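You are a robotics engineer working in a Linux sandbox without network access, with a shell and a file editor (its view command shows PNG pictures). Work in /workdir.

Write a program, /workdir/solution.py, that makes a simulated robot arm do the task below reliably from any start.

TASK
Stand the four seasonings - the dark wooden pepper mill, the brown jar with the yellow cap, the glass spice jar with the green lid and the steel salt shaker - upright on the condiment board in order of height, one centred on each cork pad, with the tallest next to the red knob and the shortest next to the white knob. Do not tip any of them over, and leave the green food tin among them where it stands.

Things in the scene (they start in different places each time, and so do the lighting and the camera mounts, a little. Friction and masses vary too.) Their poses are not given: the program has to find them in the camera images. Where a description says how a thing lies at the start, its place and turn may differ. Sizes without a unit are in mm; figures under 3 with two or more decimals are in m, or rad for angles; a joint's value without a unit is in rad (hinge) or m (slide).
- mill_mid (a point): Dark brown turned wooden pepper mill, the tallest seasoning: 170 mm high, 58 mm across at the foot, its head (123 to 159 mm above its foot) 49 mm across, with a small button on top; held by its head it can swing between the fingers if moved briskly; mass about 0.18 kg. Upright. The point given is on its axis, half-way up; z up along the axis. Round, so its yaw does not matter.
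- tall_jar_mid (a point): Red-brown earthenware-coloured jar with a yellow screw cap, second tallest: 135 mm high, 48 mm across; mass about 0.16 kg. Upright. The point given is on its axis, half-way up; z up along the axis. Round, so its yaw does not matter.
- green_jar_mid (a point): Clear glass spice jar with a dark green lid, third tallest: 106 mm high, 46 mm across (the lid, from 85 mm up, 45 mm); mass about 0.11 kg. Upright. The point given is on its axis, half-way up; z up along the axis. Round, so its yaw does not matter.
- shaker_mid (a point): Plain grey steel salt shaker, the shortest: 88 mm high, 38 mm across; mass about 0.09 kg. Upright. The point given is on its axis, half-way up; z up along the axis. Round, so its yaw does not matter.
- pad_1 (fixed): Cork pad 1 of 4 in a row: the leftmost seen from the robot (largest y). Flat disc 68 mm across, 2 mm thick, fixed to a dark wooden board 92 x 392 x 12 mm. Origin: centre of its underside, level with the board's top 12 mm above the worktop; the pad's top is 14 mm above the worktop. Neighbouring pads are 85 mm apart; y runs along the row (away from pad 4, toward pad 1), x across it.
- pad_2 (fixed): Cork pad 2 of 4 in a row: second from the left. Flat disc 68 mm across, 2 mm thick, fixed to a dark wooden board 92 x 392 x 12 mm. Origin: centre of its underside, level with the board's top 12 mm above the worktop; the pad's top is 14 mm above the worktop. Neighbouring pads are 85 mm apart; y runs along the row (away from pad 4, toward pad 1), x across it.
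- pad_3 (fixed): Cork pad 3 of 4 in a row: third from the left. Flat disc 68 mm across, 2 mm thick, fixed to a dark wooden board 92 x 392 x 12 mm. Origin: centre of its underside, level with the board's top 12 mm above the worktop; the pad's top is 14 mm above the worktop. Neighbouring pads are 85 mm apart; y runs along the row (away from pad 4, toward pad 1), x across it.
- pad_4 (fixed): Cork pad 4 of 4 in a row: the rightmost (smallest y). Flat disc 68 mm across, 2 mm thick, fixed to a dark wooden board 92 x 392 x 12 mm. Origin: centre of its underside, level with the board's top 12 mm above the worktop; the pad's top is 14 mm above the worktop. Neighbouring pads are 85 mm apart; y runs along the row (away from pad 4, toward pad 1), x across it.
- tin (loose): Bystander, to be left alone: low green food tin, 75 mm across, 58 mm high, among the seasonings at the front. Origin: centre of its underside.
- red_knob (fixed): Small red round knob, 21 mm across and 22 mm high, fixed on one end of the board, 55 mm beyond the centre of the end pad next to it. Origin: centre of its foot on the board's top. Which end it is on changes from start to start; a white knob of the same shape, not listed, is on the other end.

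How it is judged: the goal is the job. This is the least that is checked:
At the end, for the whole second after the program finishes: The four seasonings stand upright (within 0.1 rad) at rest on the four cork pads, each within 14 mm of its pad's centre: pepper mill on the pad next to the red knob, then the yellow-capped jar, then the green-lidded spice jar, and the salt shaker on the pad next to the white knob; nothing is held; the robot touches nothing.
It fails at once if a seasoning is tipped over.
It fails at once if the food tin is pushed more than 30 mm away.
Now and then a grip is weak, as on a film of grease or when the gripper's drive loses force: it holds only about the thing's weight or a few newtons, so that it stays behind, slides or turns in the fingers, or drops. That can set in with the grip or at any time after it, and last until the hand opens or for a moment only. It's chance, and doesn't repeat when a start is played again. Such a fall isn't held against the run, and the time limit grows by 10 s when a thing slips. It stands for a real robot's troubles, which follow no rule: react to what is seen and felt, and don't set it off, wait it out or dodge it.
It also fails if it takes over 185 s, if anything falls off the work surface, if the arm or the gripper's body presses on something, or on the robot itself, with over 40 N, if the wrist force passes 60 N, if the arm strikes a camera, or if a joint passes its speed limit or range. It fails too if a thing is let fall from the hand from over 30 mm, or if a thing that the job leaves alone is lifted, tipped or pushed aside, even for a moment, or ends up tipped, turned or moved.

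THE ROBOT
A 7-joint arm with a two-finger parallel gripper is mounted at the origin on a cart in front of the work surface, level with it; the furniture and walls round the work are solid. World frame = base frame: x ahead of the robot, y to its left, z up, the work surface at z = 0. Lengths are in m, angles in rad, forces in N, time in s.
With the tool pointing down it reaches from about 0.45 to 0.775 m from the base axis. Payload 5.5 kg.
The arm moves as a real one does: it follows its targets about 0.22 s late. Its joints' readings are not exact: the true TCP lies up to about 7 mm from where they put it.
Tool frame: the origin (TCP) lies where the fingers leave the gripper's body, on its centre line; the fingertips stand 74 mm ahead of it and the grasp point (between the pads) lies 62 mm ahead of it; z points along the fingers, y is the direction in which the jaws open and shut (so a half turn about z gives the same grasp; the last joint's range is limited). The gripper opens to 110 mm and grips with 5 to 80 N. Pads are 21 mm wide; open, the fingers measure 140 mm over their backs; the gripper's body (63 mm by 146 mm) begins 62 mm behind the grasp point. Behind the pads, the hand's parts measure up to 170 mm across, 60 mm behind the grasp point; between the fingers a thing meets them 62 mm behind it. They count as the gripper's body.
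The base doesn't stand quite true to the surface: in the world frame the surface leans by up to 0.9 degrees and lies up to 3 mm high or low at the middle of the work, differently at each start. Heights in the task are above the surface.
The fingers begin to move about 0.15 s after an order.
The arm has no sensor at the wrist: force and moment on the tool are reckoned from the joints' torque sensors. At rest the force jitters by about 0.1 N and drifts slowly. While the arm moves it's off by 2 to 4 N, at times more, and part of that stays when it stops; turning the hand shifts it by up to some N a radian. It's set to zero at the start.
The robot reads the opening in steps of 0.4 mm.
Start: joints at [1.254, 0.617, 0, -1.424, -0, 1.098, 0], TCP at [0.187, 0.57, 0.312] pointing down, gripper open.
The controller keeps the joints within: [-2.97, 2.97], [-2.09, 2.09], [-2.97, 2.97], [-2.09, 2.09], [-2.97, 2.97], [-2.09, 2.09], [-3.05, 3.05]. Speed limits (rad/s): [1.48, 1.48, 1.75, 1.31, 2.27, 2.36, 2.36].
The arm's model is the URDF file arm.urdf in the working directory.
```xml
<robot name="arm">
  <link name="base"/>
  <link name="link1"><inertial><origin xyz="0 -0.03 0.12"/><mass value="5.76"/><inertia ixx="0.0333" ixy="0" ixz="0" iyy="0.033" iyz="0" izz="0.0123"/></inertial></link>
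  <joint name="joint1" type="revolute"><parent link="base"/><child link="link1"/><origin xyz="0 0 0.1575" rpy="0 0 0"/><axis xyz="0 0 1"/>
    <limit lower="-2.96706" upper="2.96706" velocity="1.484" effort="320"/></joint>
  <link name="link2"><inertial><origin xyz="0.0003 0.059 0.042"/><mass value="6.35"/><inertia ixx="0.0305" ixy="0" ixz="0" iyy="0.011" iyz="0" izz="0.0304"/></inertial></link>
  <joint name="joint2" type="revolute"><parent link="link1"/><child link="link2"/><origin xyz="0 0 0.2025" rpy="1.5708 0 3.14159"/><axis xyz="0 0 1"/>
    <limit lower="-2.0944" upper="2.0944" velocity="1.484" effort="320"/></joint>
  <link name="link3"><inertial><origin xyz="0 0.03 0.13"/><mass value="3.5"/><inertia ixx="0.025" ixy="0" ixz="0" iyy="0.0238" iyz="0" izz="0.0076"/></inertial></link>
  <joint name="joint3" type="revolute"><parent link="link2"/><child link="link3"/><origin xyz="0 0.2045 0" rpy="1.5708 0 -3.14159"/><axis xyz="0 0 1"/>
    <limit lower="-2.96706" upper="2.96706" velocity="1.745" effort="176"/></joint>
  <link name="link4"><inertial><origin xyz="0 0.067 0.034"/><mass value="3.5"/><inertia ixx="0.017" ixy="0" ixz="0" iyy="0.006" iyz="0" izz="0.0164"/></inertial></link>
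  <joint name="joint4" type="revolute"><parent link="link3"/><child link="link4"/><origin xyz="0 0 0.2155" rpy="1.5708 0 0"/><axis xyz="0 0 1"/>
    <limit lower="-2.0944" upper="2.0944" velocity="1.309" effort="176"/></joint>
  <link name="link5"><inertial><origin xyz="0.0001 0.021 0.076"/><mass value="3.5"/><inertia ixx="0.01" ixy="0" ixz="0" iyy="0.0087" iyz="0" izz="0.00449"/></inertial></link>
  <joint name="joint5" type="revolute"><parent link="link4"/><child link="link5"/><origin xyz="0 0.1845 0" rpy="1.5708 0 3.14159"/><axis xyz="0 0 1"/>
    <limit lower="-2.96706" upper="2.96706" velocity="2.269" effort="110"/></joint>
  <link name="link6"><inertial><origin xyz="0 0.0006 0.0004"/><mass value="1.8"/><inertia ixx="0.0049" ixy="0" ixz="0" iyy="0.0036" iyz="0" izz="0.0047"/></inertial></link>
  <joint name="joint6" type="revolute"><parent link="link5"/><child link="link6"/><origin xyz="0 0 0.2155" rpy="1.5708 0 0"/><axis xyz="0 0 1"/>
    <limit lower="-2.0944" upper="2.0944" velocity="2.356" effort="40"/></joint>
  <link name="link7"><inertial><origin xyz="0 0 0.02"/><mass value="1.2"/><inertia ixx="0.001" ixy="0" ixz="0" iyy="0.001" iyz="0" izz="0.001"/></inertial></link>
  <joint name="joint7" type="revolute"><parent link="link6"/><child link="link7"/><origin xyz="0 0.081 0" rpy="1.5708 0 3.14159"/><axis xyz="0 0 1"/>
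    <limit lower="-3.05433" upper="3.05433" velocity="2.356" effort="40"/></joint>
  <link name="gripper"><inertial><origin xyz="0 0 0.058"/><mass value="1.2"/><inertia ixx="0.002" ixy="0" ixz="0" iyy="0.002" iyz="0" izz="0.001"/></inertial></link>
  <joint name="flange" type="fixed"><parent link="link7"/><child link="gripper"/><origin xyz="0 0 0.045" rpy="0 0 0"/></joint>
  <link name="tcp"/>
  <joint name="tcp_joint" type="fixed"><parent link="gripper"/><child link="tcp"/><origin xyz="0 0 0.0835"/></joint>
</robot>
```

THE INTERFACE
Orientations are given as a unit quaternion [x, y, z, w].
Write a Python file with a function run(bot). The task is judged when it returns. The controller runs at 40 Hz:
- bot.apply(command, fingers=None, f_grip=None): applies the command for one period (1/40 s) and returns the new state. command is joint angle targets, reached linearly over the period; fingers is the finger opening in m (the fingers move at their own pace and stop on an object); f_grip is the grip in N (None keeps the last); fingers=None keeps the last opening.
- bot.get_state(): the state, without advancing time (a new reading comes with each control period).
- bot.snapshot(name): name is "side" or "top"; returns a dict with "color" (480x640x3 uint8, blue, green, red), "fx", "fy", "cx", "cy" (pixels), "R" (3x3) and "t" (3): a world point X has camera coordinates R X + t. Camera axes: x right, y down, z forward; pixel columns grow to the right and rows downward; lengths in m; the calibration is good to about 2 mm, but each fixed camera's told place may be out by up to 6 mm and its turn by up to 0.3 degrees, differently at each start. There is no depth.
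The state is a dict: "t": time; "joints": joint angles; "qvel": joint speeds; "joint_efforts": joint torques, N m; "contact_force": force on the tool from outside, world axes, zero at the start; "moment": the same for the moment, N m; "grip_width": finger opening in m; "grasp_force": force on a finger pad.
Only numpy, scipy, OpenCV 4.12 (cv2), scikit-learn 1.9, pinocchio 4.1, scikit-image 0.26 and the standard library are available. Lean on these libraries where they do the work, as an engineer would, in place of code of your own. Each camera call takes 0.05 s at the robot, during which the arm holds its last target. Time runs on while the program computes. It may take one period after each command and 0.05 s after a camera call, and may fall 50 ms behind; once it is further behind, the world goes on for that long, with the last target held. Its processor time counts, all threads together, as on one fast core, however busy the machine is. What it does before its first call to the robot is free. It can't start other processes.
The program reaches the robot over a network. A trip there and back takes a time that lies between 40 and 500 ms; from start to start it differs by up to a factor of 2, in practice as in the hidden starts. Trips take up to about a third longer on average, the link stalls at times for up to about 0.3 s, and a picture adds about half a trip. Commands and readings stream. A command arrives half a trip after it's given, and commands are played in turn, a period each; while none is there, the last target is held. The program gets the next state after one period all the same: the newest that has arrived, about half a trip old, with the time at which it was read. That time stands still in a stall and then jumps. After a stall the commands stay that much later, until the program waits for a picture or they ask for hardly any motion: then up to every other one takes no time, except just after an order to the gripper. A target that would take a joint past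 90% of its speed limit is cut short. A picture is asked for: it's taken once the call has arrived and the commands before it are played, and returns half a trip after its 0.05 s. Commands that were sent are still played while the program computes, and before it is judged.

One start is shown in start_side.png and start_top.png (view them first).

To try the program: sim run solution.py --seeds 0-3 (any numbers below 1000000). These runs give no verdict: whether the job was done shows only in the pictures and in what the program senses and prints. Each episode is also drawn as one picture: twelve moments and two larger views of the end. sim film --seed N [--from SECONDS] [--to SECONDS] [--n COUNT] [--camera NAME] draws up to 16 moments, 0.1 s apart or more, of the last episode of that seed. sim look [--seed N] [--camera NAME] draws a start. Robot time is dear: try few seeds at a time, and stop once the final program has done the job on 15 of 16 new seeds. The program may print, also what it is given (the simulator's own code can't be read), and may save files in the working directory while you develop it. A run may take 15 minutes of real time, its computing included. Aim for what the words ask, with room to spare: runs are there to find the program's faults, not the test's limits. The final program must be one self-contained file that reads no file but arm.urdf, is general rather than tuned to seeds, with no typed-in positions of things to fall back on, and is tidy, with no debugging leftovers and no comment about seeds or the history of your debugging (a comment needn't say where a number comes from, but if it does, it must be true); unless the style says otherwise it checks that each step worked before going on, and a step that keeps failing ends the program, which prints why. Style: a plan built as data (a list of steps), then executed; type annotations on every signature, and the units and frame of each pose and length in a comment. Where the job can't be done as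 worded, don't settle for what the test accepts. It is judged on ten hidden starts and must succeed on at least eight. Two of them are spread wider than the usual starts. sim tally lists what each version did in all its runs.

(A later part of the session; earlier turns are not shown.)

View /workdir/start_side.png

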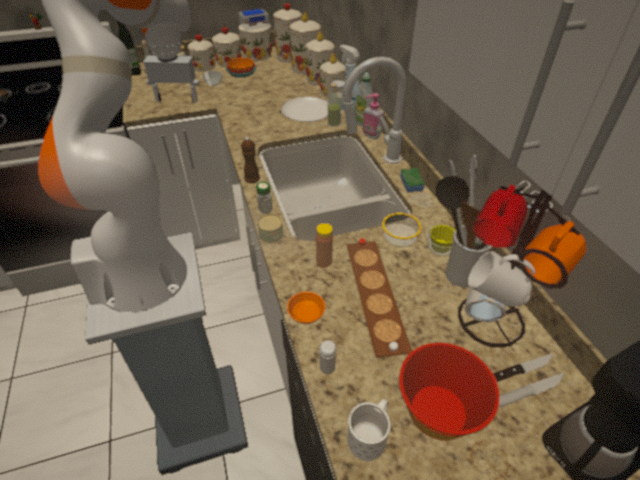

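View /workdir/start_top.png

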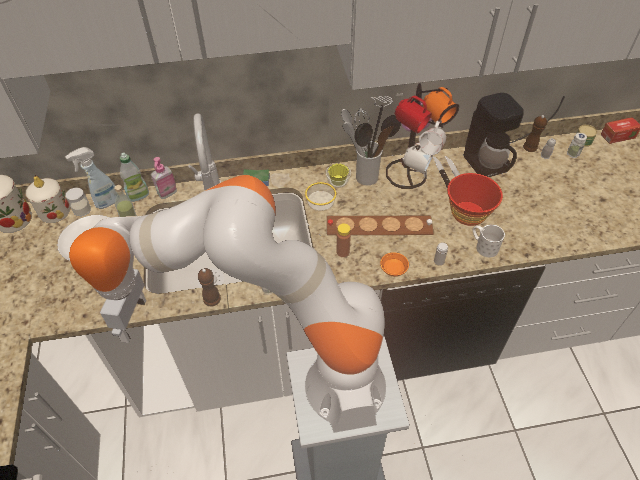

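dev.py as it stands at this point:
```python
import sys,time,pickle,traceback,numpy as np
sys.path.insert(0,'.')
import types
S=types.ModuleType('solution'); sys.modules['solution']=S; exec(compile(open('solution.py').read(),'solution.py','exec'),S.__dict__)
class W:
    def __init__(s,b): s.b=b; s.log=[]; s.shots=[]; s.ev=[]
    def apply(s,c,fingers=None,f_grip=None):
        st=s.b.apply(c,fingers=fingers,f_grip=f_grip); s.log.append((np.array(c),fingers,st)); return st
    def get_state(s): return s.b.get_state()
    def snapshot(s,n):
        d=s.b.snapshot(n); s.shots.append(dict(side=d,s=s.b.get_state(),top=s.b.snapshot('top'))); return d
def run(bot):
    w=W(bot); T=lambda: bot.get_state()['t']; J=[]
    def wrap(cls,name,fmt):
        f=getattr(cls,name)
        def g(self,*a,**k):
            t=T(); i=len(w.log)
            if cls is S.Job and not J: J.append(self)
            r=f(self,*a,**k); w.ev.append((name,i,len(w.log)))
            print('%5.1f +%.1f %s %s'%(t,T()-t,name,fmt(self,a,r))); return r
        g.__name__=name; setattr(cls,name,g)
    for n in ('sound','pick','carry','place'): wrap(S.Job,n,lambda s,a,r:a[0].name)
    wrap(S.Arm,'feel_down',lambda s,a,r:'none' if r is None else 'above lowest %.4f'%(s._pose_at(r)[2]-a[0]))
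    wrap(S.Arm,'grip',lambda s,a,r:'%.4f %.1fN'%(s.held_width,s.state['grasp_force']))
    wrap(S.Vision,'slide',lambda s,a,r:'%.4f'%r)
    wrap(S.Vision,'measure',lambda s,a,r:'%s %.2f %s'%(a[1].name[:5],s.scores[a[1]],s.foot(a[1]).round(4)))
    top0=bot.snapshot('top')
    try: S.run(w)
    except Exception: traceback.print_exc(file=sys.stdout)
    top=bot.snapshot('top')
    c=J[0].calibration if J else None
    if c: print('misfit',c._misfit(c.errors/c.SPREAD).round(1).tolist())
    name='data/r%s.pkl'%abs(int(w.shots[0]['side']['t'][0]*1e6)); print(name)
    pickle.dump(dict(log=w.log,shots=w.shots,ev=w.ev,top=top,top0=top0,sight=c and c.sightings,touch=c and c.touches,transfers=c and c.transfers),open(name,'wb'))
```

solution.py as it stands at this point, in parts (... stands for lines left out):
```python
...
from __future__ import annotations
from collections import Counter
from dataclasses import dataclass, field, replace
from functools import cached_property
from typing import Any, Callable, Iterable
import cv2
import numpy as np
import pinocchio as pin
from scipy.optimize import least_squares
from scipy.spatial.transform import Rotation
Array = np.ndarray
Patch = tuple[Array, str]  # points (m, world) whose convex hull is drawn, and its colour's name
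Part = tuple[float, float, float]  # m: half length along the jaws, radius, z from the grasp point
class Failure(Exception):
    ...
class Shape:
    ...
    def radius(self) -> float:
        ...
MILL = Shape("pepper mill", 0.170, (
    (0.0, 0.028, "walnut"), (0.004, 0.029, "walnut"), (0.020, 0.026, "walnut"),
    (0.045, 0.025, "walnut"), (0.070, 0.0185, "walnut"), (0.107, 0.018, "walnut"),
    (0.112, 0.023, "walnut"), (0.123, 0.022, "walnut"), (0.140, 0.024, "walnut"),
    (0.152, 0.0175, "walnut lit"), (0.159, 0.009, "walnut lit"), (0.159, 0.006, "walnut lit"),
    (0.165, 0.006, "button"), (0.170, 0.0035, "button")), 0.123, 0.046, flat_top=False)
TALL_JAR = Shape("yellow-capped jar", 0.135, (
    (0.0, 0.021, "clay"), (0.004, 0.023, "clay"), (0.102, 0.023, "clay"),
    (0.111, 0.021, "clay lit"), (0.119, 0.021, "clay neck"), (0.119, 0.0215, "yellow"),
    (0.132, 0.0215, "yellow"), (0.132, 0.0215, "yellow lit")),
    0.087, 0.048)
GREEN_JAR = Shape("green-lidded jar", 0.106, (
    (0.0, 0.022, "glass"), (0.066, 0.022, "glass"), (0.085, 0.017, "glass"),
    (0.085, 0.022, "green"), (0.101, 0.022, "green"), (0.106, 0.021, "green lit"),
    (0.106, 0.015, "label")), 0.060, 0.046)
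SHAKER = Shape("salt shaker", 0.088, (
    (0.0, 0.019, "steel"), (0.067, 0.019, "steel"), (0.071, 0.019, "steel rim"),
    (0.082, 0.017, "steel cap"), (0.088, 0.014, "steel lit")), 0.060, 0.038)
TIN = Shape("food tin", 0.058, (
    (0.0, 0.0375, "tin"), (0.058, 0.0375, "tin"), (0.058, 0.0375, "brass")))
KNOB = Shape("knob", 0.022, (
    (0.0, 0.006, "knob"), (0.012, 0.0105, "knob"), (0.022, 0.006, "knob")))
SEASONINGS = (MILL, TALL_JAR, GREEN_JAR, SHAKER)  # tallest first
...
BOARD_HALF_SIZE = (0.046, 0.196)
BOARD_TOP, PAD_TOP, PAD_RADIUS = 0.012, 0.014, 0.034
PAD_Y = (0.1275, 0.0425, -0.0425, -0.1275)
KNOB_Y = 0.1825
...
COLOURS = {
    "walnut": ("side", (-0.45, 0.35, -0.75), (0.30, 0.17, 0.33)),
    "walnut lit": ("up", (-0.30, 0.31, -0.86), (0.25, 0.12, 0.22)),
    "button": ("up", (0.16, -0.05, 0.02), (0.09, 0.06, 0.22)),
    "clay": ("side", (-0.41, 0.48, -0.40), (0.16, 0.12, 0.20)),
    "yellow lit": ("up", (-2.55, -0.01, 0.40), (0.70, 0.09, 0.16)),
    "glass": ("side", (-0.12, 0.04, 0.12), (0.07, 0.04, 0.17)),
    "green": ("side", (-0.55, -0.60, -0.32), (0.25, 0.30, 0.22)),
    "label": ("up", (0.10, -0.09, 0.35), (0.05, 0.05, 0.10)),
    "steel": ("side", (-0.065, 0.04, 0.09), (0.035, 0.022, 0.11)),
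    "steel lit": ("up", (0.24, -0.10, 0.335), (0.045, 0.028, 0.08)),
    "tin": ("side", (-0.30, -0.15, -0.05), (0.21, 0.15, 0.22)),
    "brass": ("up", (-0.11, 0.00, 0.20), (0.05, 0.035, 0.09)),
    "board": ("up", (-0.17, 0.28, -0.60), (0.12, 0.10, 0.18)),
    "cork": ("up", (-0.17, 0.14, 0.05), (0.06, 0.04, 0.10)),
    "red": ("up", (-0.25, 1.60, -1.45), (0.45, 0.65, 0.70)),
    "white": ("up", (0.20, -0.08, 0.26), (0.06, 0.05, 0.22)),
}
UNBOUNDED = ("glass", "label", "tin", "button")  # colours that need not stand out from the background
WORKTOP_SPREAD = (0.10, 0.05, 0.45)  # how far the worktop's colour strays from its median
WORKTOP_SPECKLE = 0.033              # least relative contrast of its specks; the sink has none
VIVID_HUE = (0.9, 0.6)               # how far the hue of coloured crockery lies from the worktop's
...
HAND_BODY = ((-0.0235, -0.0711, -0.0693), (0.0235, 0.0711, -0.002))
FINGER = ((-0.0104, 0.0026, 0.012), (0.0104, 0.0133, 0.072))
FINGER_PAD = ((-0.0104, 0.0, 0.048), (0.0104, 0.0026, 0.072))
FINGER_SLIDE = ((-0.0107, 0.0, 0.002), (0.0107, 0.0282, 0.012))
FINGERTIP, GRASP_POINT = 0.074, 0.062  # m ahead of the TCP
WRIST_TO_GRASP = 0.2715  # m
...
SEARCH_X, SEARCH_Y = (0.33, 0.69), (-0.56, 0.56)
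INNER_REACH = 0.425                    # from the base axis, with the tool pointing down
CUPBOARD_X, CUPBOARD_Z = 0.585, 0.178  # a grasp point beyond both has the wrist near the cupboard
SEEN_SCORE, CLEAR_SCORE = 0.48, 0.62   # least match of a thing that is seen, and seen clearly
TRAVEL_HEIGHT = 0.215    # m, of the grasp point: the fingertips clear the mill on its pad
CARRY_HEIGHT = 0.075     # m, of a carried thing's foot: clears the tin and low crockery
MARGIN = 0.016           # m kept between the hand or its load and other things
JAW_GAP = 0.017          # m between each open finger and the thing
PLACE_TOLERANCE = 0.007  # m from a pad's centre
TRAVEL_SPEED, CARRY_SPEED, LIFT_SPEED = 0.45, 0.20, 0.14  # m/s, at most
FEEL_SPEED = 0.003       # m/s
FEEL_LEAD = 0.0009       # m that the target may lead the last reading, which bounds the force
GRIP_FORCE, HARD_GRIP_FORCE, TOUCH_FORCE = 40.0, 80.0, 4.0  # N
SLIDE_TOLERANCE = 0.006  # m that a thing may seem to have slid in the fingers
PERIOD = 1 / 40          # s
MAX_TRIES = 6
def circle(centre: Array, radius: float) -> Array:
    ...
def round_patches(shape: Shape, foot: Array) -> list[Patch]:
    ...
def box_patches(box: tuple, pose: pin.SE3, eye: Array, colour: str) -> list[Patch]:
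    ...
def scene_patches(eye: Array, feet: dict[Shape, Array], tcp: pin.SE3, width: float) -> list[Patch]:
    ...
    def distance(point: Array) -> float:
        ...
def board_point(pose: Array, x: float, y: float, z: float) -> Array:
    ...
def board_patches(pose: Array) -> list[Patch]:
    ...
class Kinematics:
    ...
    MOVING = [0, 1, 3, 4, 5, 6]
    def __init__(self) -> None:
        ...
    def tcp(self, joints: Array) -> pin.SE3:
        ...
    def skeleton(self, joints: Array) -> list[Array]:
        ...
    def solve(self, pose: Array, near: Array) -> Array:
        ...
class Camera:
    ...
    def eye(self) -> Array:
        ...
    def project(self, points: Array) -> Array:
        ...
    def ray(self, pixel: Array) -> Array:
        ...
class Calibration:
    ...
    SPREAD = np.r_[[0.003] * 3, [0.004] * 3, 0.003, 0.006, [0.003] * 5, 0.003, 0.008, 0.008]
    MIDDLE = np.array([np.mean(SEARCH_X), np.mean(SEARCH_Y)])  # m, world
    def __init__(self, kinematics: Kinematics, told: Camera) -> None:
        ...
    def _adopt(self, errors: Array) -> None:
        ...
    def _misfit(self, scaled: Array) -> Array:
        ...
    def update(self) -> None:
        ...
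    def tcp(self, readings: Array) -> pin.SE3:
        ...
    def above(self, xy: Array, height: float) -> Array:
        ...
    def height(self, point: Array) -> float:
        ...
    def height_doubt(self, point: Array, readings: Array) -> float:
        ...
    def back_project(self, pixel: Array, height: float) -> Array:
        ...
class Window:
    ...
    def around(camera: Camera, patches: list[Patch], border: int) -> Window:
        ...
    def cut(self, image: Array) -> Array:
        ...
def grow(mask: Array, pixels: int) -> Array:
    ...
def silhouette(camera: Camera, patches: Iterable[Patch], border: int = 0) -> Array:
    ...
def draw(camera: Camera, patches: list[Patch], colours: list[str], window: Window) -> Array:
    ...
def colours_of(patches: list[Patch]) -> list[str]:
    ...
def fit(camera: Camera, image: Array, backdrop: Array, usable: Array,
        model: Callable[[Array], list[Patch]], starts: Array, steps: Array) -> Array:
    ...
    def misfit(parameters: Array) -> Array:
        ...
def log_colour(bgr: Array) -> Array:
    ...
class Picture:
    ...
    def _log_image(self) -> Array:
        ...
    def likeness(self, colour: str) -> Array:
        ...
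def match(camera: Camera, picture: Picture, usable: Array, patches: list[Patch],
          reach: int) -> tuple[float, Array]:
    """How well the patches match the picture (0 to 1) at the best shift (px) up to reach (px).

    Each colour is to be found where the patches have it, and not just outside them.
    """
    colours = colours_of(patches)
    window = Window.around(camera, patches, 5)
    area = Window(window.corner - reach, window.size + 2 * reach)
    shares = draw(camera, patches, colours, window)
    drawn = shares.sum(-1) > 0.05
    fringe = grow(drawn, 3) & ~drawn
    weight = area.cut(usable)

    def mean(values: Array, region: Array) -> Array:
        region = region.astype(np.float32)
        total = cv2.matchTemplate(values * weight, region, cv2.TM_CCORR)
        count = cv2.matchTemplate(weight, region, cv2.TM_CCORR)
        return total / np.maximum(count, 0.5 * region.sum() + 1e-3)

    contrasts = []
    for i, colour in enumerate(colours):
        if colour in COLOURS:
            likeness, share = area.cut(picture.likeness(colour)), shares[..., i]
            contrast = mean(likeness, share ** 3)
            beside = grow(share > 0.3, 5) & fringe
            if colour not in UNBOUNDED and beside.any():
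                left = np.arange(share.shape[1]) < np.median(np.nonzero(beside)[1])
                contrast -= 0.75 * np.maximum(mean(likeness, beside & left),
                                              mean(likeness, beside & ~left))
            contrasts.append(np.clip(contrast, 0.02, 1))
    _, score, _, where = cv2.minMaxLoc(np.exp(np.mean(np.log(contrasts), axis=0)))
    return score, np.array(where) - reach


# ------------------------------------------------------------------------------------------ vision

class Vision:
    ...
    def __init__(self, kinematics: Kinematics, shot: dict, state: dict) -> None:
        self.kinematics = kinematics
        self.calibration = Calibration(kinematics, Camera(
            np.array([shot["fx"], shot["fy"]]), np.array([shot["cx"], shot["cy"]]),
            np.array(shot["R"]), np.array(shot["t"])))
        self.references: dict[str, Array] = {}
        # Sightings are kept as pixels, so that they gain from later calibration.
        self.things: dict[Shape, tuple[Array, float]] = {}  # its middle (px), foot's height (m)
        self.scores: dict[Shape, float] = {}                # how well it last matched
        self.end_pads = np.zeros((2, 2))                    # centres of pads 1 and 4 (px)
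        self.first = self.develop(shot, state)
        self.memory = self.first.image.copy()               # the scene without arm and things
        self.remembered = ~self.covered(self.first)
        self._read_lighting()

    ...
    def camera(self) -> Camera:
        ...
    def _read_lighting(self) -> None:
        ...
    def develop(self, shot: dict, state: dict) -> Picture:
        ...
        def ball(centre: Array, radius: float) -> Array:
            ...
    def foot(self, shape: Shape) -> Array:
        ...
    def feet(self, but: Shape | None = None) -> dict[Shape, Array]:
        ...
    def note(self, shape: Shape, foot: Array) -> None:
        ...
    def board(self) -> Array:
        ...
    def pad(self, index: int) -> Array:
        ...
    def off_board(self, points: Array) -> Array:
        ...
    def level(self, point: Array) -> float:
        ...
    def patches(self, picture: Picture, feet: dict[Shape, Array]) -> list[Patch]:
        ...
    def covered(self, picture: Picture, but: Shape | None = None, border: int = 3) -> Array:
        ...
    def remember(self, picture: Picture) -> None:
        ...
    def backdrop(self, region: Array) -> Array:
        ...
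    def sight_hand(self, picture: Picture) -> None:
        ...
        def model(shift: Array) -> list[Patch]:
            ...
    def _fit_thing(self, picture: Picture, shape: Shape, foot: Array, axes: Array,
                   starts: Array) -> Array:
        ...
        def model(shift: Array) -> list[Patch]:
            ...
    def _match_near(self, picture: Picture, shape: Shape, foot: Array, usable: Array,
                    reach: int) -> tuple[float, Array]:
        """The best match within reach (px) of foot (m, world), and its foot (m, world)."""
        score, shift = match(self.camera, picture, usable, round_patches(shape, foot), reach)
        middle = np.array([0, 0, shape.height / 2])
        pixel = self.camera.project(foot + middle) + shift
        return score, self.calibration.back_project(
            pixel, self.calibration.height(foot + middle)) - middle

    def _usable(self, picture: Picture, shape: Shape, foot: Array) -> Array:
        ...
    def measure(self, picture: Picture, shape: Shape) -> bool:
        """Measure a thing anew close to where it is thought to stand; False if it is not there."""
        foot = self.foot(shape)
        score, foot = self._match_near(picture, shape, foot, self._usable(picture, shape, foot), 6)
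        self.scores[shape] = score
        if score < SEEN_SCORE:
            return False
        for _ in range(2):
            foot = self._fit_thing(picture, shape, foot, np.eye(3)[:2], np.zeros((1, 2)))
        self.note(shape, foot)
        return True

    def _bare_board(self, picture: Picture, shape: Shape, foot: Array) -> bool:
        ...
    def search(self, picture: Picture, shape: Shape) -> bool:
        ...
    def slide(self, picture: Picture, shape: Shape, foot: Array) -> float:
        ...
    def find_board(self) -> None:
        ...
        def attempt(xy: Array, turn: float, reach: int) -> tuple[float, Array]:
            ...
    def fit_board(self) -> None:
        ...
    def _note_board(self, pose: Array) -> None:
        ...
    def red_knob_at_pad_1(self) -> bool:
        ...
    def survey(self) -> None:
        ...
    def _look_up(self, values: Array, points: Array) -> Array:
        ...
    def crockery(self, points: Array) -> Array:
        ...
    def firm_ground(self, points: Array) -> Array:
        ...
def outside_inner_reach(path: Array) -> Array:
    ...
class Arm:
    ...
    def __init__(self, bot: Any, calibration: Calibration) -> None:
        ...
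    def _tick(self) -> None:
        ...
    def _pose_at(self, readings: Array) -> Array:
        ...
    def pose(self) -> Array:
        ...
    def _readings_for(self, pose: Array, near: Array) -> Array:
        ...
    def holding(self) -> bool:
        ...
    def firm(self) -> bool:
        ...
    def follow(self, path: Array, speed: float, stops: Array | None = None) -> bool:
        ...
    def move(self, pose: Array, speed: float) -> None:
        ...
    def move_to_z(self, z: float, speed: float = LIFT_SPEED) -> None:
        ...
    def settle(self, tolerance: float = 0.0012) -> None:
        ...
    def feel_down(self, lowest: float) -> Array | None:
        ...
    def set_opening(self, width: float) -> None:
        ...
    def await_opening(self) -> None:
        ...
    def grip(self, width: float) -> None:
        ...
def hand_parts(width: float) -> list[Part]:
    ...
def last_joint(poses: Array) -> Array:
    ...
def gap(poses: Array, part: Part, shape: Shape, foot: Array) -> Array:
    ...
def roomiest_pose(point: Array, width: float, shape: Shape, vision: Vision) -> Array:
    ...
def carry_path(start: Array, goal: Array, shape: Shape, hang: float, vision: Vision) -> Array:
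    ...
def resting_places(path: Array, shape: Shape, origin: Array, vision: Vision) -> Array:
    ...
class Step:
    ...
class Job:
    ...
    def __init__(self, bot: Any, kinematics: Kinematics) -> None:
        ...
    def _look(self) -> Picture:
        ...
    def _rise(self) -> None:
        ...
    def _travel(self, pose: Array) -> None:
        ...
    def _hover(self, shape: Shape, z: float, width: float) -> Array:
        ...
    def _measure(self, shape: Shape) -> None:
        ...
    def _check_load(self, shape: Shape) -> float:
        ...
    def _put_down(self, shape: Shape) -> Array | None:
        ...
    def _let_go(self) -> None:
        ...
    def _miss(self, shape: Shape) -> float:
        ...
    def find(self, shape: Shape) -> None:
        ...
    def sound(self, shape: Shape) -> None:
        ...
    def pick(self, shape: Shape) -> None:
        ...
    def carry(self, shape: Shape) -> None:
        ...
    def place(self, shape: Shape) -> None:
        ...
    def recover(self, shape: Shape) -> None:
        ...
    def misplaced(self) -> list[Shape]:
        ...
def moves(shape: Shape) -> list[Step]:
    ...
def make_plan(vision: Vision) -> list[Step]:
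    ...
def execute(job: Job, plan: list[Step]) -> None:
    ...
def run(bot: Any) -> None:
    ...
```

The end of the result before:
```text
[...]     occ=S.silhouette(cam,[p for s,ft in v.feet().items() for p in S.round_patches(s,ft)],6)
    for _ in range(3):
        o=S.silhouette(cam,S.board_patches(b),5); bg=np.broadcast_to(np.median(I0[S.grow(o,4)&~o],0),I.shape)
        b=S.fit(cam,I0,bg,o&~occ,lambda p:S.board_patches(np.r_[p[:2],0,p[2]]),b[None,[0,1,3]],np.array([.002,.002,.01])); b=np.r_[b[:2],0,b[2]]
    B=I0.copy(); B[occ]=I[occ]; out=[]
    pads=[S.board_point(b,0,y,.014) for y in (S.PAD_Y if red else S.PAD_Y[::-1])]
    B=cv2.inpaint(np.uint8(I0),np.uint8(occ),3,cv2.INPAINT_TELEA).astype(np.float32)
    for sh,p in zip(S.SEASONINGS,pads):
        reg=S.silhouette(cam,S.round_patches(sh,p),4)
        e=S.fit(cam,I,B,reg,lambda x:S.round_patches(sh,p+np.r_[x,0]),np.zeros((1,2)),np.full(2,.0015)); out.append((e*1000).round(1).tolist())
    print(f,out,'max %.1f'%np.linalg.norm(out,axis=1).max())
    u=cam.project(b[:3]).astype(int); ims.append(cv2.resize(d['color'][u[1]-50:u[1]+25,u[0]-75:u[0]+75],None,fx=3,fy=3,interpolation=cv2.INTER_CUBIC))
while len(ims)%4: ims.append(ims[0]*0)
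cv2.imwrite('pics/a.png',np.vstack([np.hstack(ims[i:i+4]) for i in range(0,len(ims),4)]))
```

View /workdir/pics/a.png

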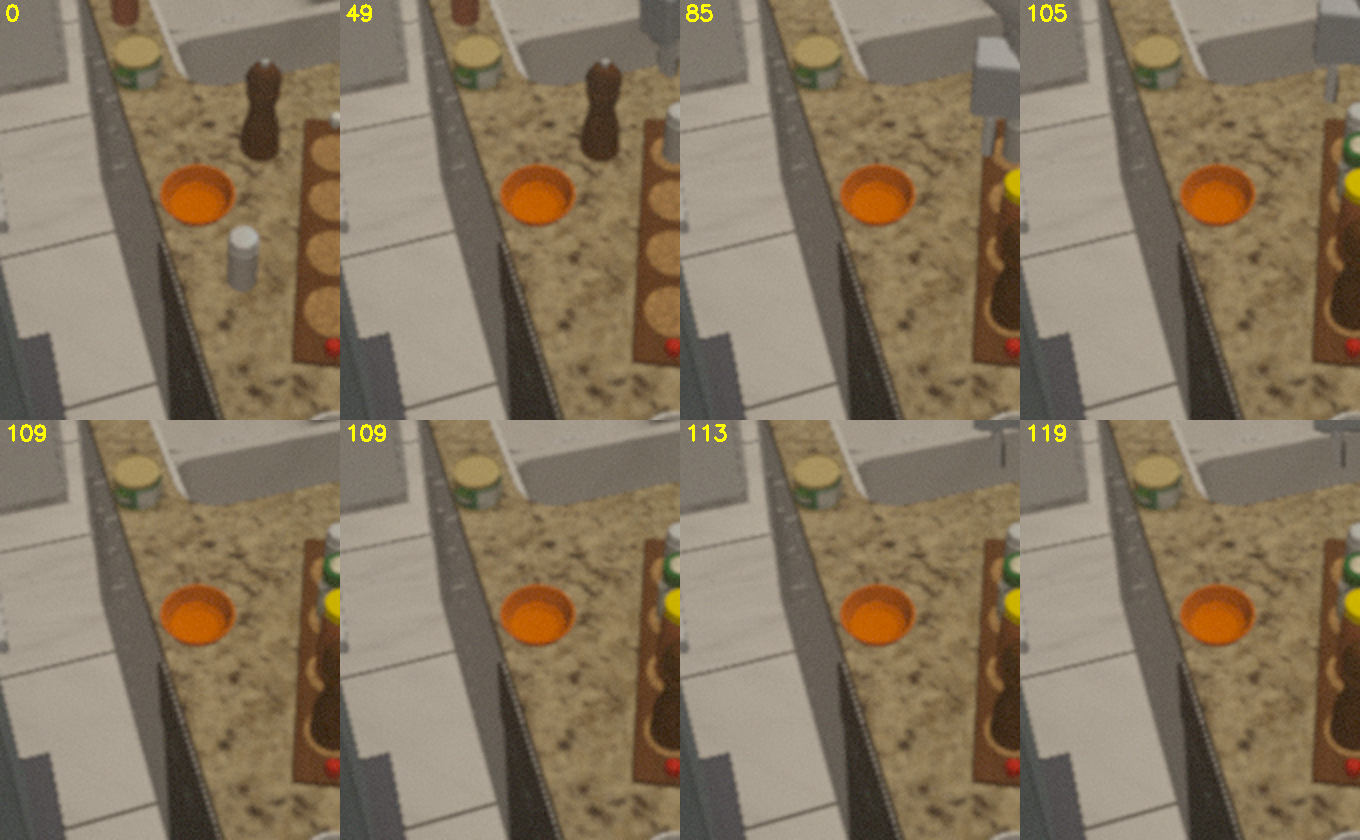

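```bash
cd /workdir && python truth.py $(grep -o 'data/r.*pkl' log3.txt); cat > replay.py <<'E'
import sys,pickle,numpy as np,cv2,solution as S
class B:
    def __init__(s,f): s.d=pickle.load(open(f,'rb')); s.i=0; s.k=0; s.st=s.d['shots'][0]['s']
    def apply(s,c,fingers=None,f_grip=None):
        s.st=s.d['log'][s.i][2]; s.i+=1; return s.st
    def get_state(s): return s.st
    def snapshot(s,n):
        sh=s.d['shots'][s.k]; s.k+=1; s.st=sh['s']
        s.i=next((i for i,l in enumerate(s.d['log']) if l[2]['t']>=sh['s']['t'] and i>=s.i-400),s.i) if 0 else s.i
        return sh['side']
def job_at_end(f):
    b=B(f); j=S.Job(b,S.Kinematics()); S.execute(j,S.make_plan(j.vision)); j.arm.move(j.lookout,S.TRAVEL_SPEED); return j,j._look()
if __name__=='__main__':
    j,p=job_at_end(sys.argv[1]); pickle.dump((j.vision.things,j.vision.memory,j.vision.remembered,j.calibration.errors,j.vision.end_pads,j.vision.references,p.image,p.readings),open('data/end.pkl','wb'))
    v=j.vision; print(j.bot.st['t'],v.feet().values())
    im=cv2.resize(np.uint8(p.image),None,fx=6,fy=6,interpolation=cv2.INTER_CUBIC)
    u=v._usable(p,S.SHAKER,v.foot(S.SHAKER)); a=im.copy(); a[cv2.resize(np.uint8(~u),None,fx=6,fy=6,interpolation=0)>0]//=3
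    l=cv2.cvtColor(cv2.resize(np.uint8(255*p.likeness('steel lit')),None,fx=6,fy=6),cv2.COLOR_GRAY2BGR)
    m=cv2.resize(np.uint8(v.memory),None,fx=6,fy=6)
    cv2.imwrite('pics/a.png',np.hstack([x[250*6:340*6,350*6:410*6] for x in (im,a,l,m)]))
E
python replay.py data/r476129.pkl
```

View /workdir/pics/a.png

```text
data/r476129.pkl [[1.6, 0.1], [-0.8, 0.6], [-1.7, 3.0], [-3.1, -12.0]] max 12.4
data/r490779.pkl top blocked
data/r491420.pkl [[-1.9, -4.6], [-0.7, -2.2], [-0.7, -1.3], [0.0, 1.2]] max 5.0
data/r496411.pkl [[-1.7, -0.6], [-0.3, -1.0], [0.8, 1.4], [2.0, -2.4]] max 3.1
salt shaker: 0.8 mm from its pad's centre
pepper mill: 2.9 mm from its pad's centre
yellow-capped jar: 3.4 mm from its pad's centre
green-lidded jar: 3.1 mm from its pad's centre
108.7667 dict_values([array([ 0.38166678,  0.05581387, -0.00096333]), array([ 0.60816665, -0.18899339,  0.01621518]), array([ 0.5075307 , -0.41977279,  0.01696096]), array([ 0.5400278 , -0.34114208,  0.01664017]), array([ 0.57295578, -0.26355836,  0.01642174])])
```

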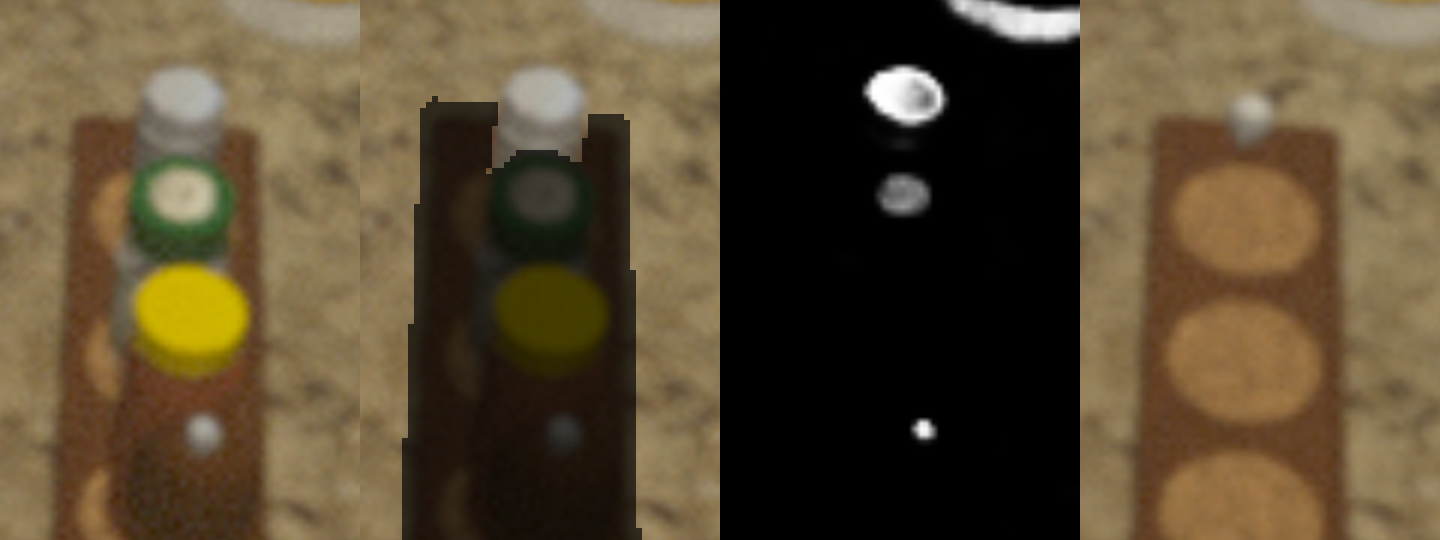

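```bash
cd /workdir && python - <<'E'
s=open('solution.py').read()
def rep(a,b):
    global s
    assert s.count(a)==1,a
    s=s.replace(a,b)
rep('''          reach: int) -> tuple[float, Array]:
    """How well the patches match the picture (0 to 1) at the best shift (px) up to reach (px).

    Each colour is to be found where the patches have it, and not just outside them.
''','''          reach: int, excuse_hidden: bool = False) -> tuple[float, Array]:
    """How well the patches match the picture (0 to 1) at the best shift (px) up to reach (px).

    Each colour is to be found where the patches have it, and not just outside them. A colour that
    lies mostly on pixels that are not usable lowers the score, unless it is excused.
''')
rep('''    contrasts = []
    for i, colour in enumerate(colours):
        if colour in COLOURS:
            likeness, share = area.cut(picture.likeness(colour)), shares[..., i]
            contrast = mean(likeness, share ** 3)
            beside = grow(share > 0.3, 5) & fringe
            if colour not in UNBOUNDED and beside.any():
                left = np.arange(share.shape[1]) < np.median(np.nonzero(beside)[1])
                contrast -= 0.75 * np.maximum(mean(likeness, beside & left),
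                                              mean(likeness, beside & ~left))
            contrasts.append(np.clip(contrast, 0.02, 1))
''','''    scored = {colour: shares[..., i] for i, colour in enumerate(colours) if colour in COLOURS}
    if excuse_hidden:
        scored = {colour: share for colour, share in scored.items()
                  if np.average(window.cut(usable), weights=share + 1e-9) > 0.5} or scored
    contrasts = []
    for colour, share in scored.items():
        likeness = area.cut(picture.likeness(colour))
        contrast = mean(likeness, share ** 3)
        beside = grow(share > 0.3, 5) & fringe
        if colour not in UNBOUNDED and beside.any():
            left = np.arange(share.shape[1]) < np.median(np.nonzero(beside)[1])
            contrast -= 0.75 * np.maximum(mean(likeness, beside & left),
                                          mean(likeness, beside & ~left))
        contrasts.append(np.clip(contrast, 0.02, 1))
''')
rep('''                    reach: int) -> tuple[float, Array]:
        """The best match within reach (px) of foot (m, world), and its foot (m, world)."""
        score, shift = match(self.camera, picture, usable, round_patches(shape, foot), reach)
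''','''                    reach: int, excuse_hidden: bool = False) -> tuple[float, Array]:
        """The best match within reach (px) of foot (m, world), and its foot (m, world)."""
        score, shift = match(self.camera, picture, usable, round_patches(shape, foot), reach,
                             excuse_hidden)
''')
rep('''        foot = self.foot(shape)
        score, foot = self._match_near(picture, shape, foot, self._usable(picture, shape, foot), 6)
        self.scores[shape] = score
        if score < SEEN_SCORE:
            return False
        for _ in range(2):
            foot = self._fit_thing(picture, shape, foot, np.eye(3)[:2], np.zeros((1, 2)))
        self.note(shape, foot)
''','''        expected = self.foot(shape)
        usable = self._usable(picture, shape, expected)
        score, foot = self._match_near(picture, shape, expected, usable, 6, excuse_hidden=True)
        if score < SEEN_SCORE:
            return False
        level_axes = np.eye(3)[:2]
        starts = np.linspace(0, (expected - foot)[:2], 4)
        foot = self._fit_thing(picture, shape, foot, level_axes, starts)
        self.note(shape, self._fit_thing(picture, shape, foot, level_axes, np.zeros((1, 2))))
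''')
rep("# how well it last matched","# how well it matched when last sought")
open('solution.py','w').write(s)
d=open('dev.py').read()
d=d.replace("(a[1].name[:5],s.scores[a[1]],s.foot(a[1]).round(4)))","(a[1].name[:5],SC[-1],s.foot(a[1]).round(4)))\n    m0=S.match; SC=[]\n    def m(*a,**k):\n        r=m0(*a,**k); SC.append(r[0]); return r\n    S.match=m")
open('dev.py','w').write(d)
E
cat > endtest.py <<'E'
import sys,pickle,numpy as np,solution as S
m0=S.match; SC=[]
def m(*a,**k):
    r=m0(*a,**k); SC.append(r[0]); return r
S.match=m
# every logged last picture: things assumed on their pads
for f in sys.argv[1:]:
    r=pickle.load(open(f,'rb')); sh=r['shots']
    if not r.get('sight'): continue
    v=S.Vision(S.Kinematics(),sh[0]['side'],sh[0]['s']); v.survey(); c=v.calibration; c.sightings,c.touches=r['sight'],r['touch']; c.update()
    last=[s for s in sh if s['s']['joints'][0]>1.2 and s['s']['t']>80]
    if not last: continue
    last=last[0] if '476129' in f else last[-1]
    p=v.develop(last['side'],last['s']); pads=range(4) if v.red_knob_at_pad_1() else range(3,-1,-1)
    for s,i in zip(S.SEASONINGS,pads): v.note(s,v.pad(i))
    o=''
    for s,i in zip(S.SEASONINGS,pads):
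        ok=v.measure(p,s); sc=SC[-1]; e=1e3*np.linalg.norm((v.foot(s)-v.pad(i))[:2])
        q=v.develop(sh[0]['side'],sh[0]['s']); th=dict(v.things); v.measure(q,s); v.things=th
        o+=' | %.2f (absent %.2f) %.1f'%(sc,SC[-1],e)
    print(f,pads,o)
E
python endtest.py data/r[0-9]*.pkl;  python vtest.py | head -56 | grep -e FAIL -e UNSEEN | cut -c1-200
```

```text
data/r469635.pkl range(0, 4)  | 0.86 (absent 0.16) 1.5 | 0.94 (absent 0.08) 6.0 | 0.88 (absent 0.08) 2.4 | 0.84 (absent 0.02) 3.3
data/r472130.pkl range(3, -1, -1)  | 0.92 (absent 0.43) 1.0 | 0.96 (absent 0.08) 6.4 | 0.90 (absent 0.04) 2.7 | 0.93 (absent 0.09) 3.0
data/r472963.pkl range(3, -1, -1)  | 0.92 (absent 0.44) 1.1 | 0.96 (absent 0.09) 5.2 | 0.85 (absent 0.07) 1.4 | 0.97 (absent 0.42) 1.8
data/r476129.pkl range(3, -1, -1)  | 0.95 (absent 0.16) 2.5 | 0.99 (absent 0.02) 3.6 | 0.90 (absent 0.04) 3.3 | 0.83 (absent 0.34) 0.7
data/r478715.pkl range(0, 4)  | 0.87 (absent 0.16) 1.9 | 0.94 (absent 0.08) 3.0 | 0.88 (absent 0.08) 0.2 | 0.90 (absent 0.02) 4.0
data/r478894.pkl range(0, 4)  | 0.85 (absent 0.16) 3.6 | 0.96 (absent 0.08) 6.3 | 0.90 (absent 0.08) 1.9 | 0.89 (absent 0.02) 0.4
data/r480450.pkl range(3, -1, -1)  | 0.90 (absent 0.33) 2.0 | 0.92 (absent 0.09) 3.0 | 0.87 (absent 0.07) 2.5 | 0.86 (absent 0.07) 3.9
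data/r485775.pkl range(0, 4)  | 0.86 (absent 0.13) 1.9 | 0.96 (absent 0.10) 6.0 | 0.89 (absent 0.04) 3.3 | 0.86 (absent 0.02) 2.4
data/r487898.pkl range(0, 4)  | 0.88 (absent 0.15) 1.5 | 0.92 (absent 0.08) 5.4 | 0.88 (absent 0.06) 3.6 | 0.90 (absent 0.02) 4.0
data/r489081.pkl range(3, -1, -1)  | 0.93 (absent 0.25) 2.2 | 0.95 (absent 0.08) 1.3 | 0.89 (absent 0.06) 5.7 | 0.92 (absent 0.05) 1.2
data/r490779.pkl range(0, 4)  | 0.84 (absent 0.15) 0.9 | 0.94 (absent 0.08) 5.2 | 0.87 (absent 0.05) 1.3 | 0.90 (absent 0.02) 2.1
data/r491420.pkl range(3, -1, -1)  | 0.90 (absent 0.42) 1.9 | 0.94 (absent 0.08) 1.0 | 0.89 (absent 0.05) 0.4 | 0.94 (absent 0.07) 2.1
data/r495568.pkl range(3, -1, -1)  | 0.94 (absent 0.33) 3.3 | 0.97 (absent 0.08) 6.2 | 0.91 (absent 0.07) 3.0 | 0.91 (absent 0.07) 1.9
data/r496411.pkl range(0, 4)  | 0.87 (absent 0.18) 2.8 | 0.91 (absent 0.09) 1.8 | 0.87 (absent 0.04) 1.5 | 0.92 (absent 0.02) 1.4
data/r497068.pkl range(3, -1, -1)  | 0.94 (absent 0.29) 3.3 | 0.96 (absent 0.05) 1.0 | 0.88 (absent 0.06) 1.0 | 0.79 (absent 0.04) 1.9
119 3.0s  | pep 0.89/0.00 (0.47 -0.33) | yel 0.92/0.02 (0.39  0.28) | gre 0.91/0.32 (0.51 -0.11) | sal 0.35/0.00 ---UNSEEN--- | foo 0.83/0.38 (0.39  0.07) y-0.7/-0.3 h104 y0.3/0.0 h104 y-0.2/0.0 h104
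120 3.0s  | pep 0.89/0.25 (0.41 -0.09) | yel 0.89/0.02 (0.39  0.32) | gre 0.91/0.28 (0.45 -0.30) | sal 0.33/0.00 ---UNSEEN--- | foo 0.81/0.49 (0.38  0.06) y0.6/0.0 h104 y-0.1/0.0 h104 y-0.1/0.0 h104
121 3.1s  | pep 0.91/0.00 (0.40  0.19) | yel 0.93/0.02 (0.43 -0.04) | gre 0.90/0.28 (0.45 -0.44) | sal 0.29/0.00 ---UNSEEN--- | foo 0.78/0.50 (0.39  0.07) y0.0/-0.1 h104 y0.0/0.0 h104 y0.0/0.0 h104
142 3.0s  | pep 0.87/0.00 (0.39  0.31) | yel 0.92/0.02 (0.44 -0.07) | gre 0.92/0.34 (0.42 -0.40) | sal 0.29/0.00 ---UNSEEN--- | foo 0.87/0.37 (0.38  0.06) y-0.1/0.0 h104 y-0.1/0.0 h104 y-0.1/0.0 h104
5 3.0s  | pep 0.90/0.00 (0.45 -0.36) | yel 0.91/0.02 (0.39  0.30) | gre 0.90/0.35 (0.41 -0.06) | sal 0.32/0.00 ---UNSEEN--- | foo 0.83/0.47 (0.39  0.07) y0.6/0.0 h104 y-0.0/0.0 h104 y-0.0/0.0 h104
```

```bash
cd /workdir && sed -i 's/(0.05, 0.035, 0.09))/(0.04, 0.027, 0.075))/' solution.py; python vtest.py | head -56| grep -o 'foo [0-9./]*' | cut -c5- | awk -F/ '{print $1-$2,$1,$2}' | sort -n | head -4; python - <<'E'
import pickle,numpy as np
d=pickle.load(open('data/r490779.pkl','rb'))
last=None
for c,f,s in d['log']:
    if 26<s['t']<64:
        k=(round(s['grasp_force']/3),round(s['grip_width']*200))
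        if k!=last and f==0: print('%.2f F=%.1f w=%.4f fz=%.1f'%(s['t'],s['grasp_force'],s['grip_width'],s['contact_force'][2]))
        last=k
E
```

```text
0.17 0.54 0.37
0.31 0.62 0.31
0.36 0.80 0.44
0.39 0.79 0.40
27.81 F=0.0 w=0.0525 fz=0.7
27.94 F=0.3 w=0.0461 fz=0.6
28.01 F=39.9 w=0.0450 fz=1.1
30.16 F=10.4 w=0.0450 fz=-2.5
30.20 F=40.0 w=0.0450 fz=-2.7
30.31 F=80.0 w=0.0446 fz=-3.3
42.09 F=0.0 w=0.0521 fz=1.8
42.22 F=0.2 w=0.0461 fz=1.8
42.23 F=8.7 w=0.0458 fz=2.0
42.27 F=39.9 w=0.0450 fz=2.1
42.41 F=16.9 w=0.0450 fz=1.9
42.44 F=6.0 w=0.0454 fz=2.1
48.60 F=0.0 w=0.0525 fz=2.2
48.73 F=0.0 w=0.0469 fz=2.4
48.77 F=39.9 w=0.0450 fz=2.7
50.62 F=18.6 w=0.0450 fz=-3.4
62.60 F=0.0 w=0.0521 fz=1.1
62.82 F=39.9 w=0.0450 fz=1.8
```

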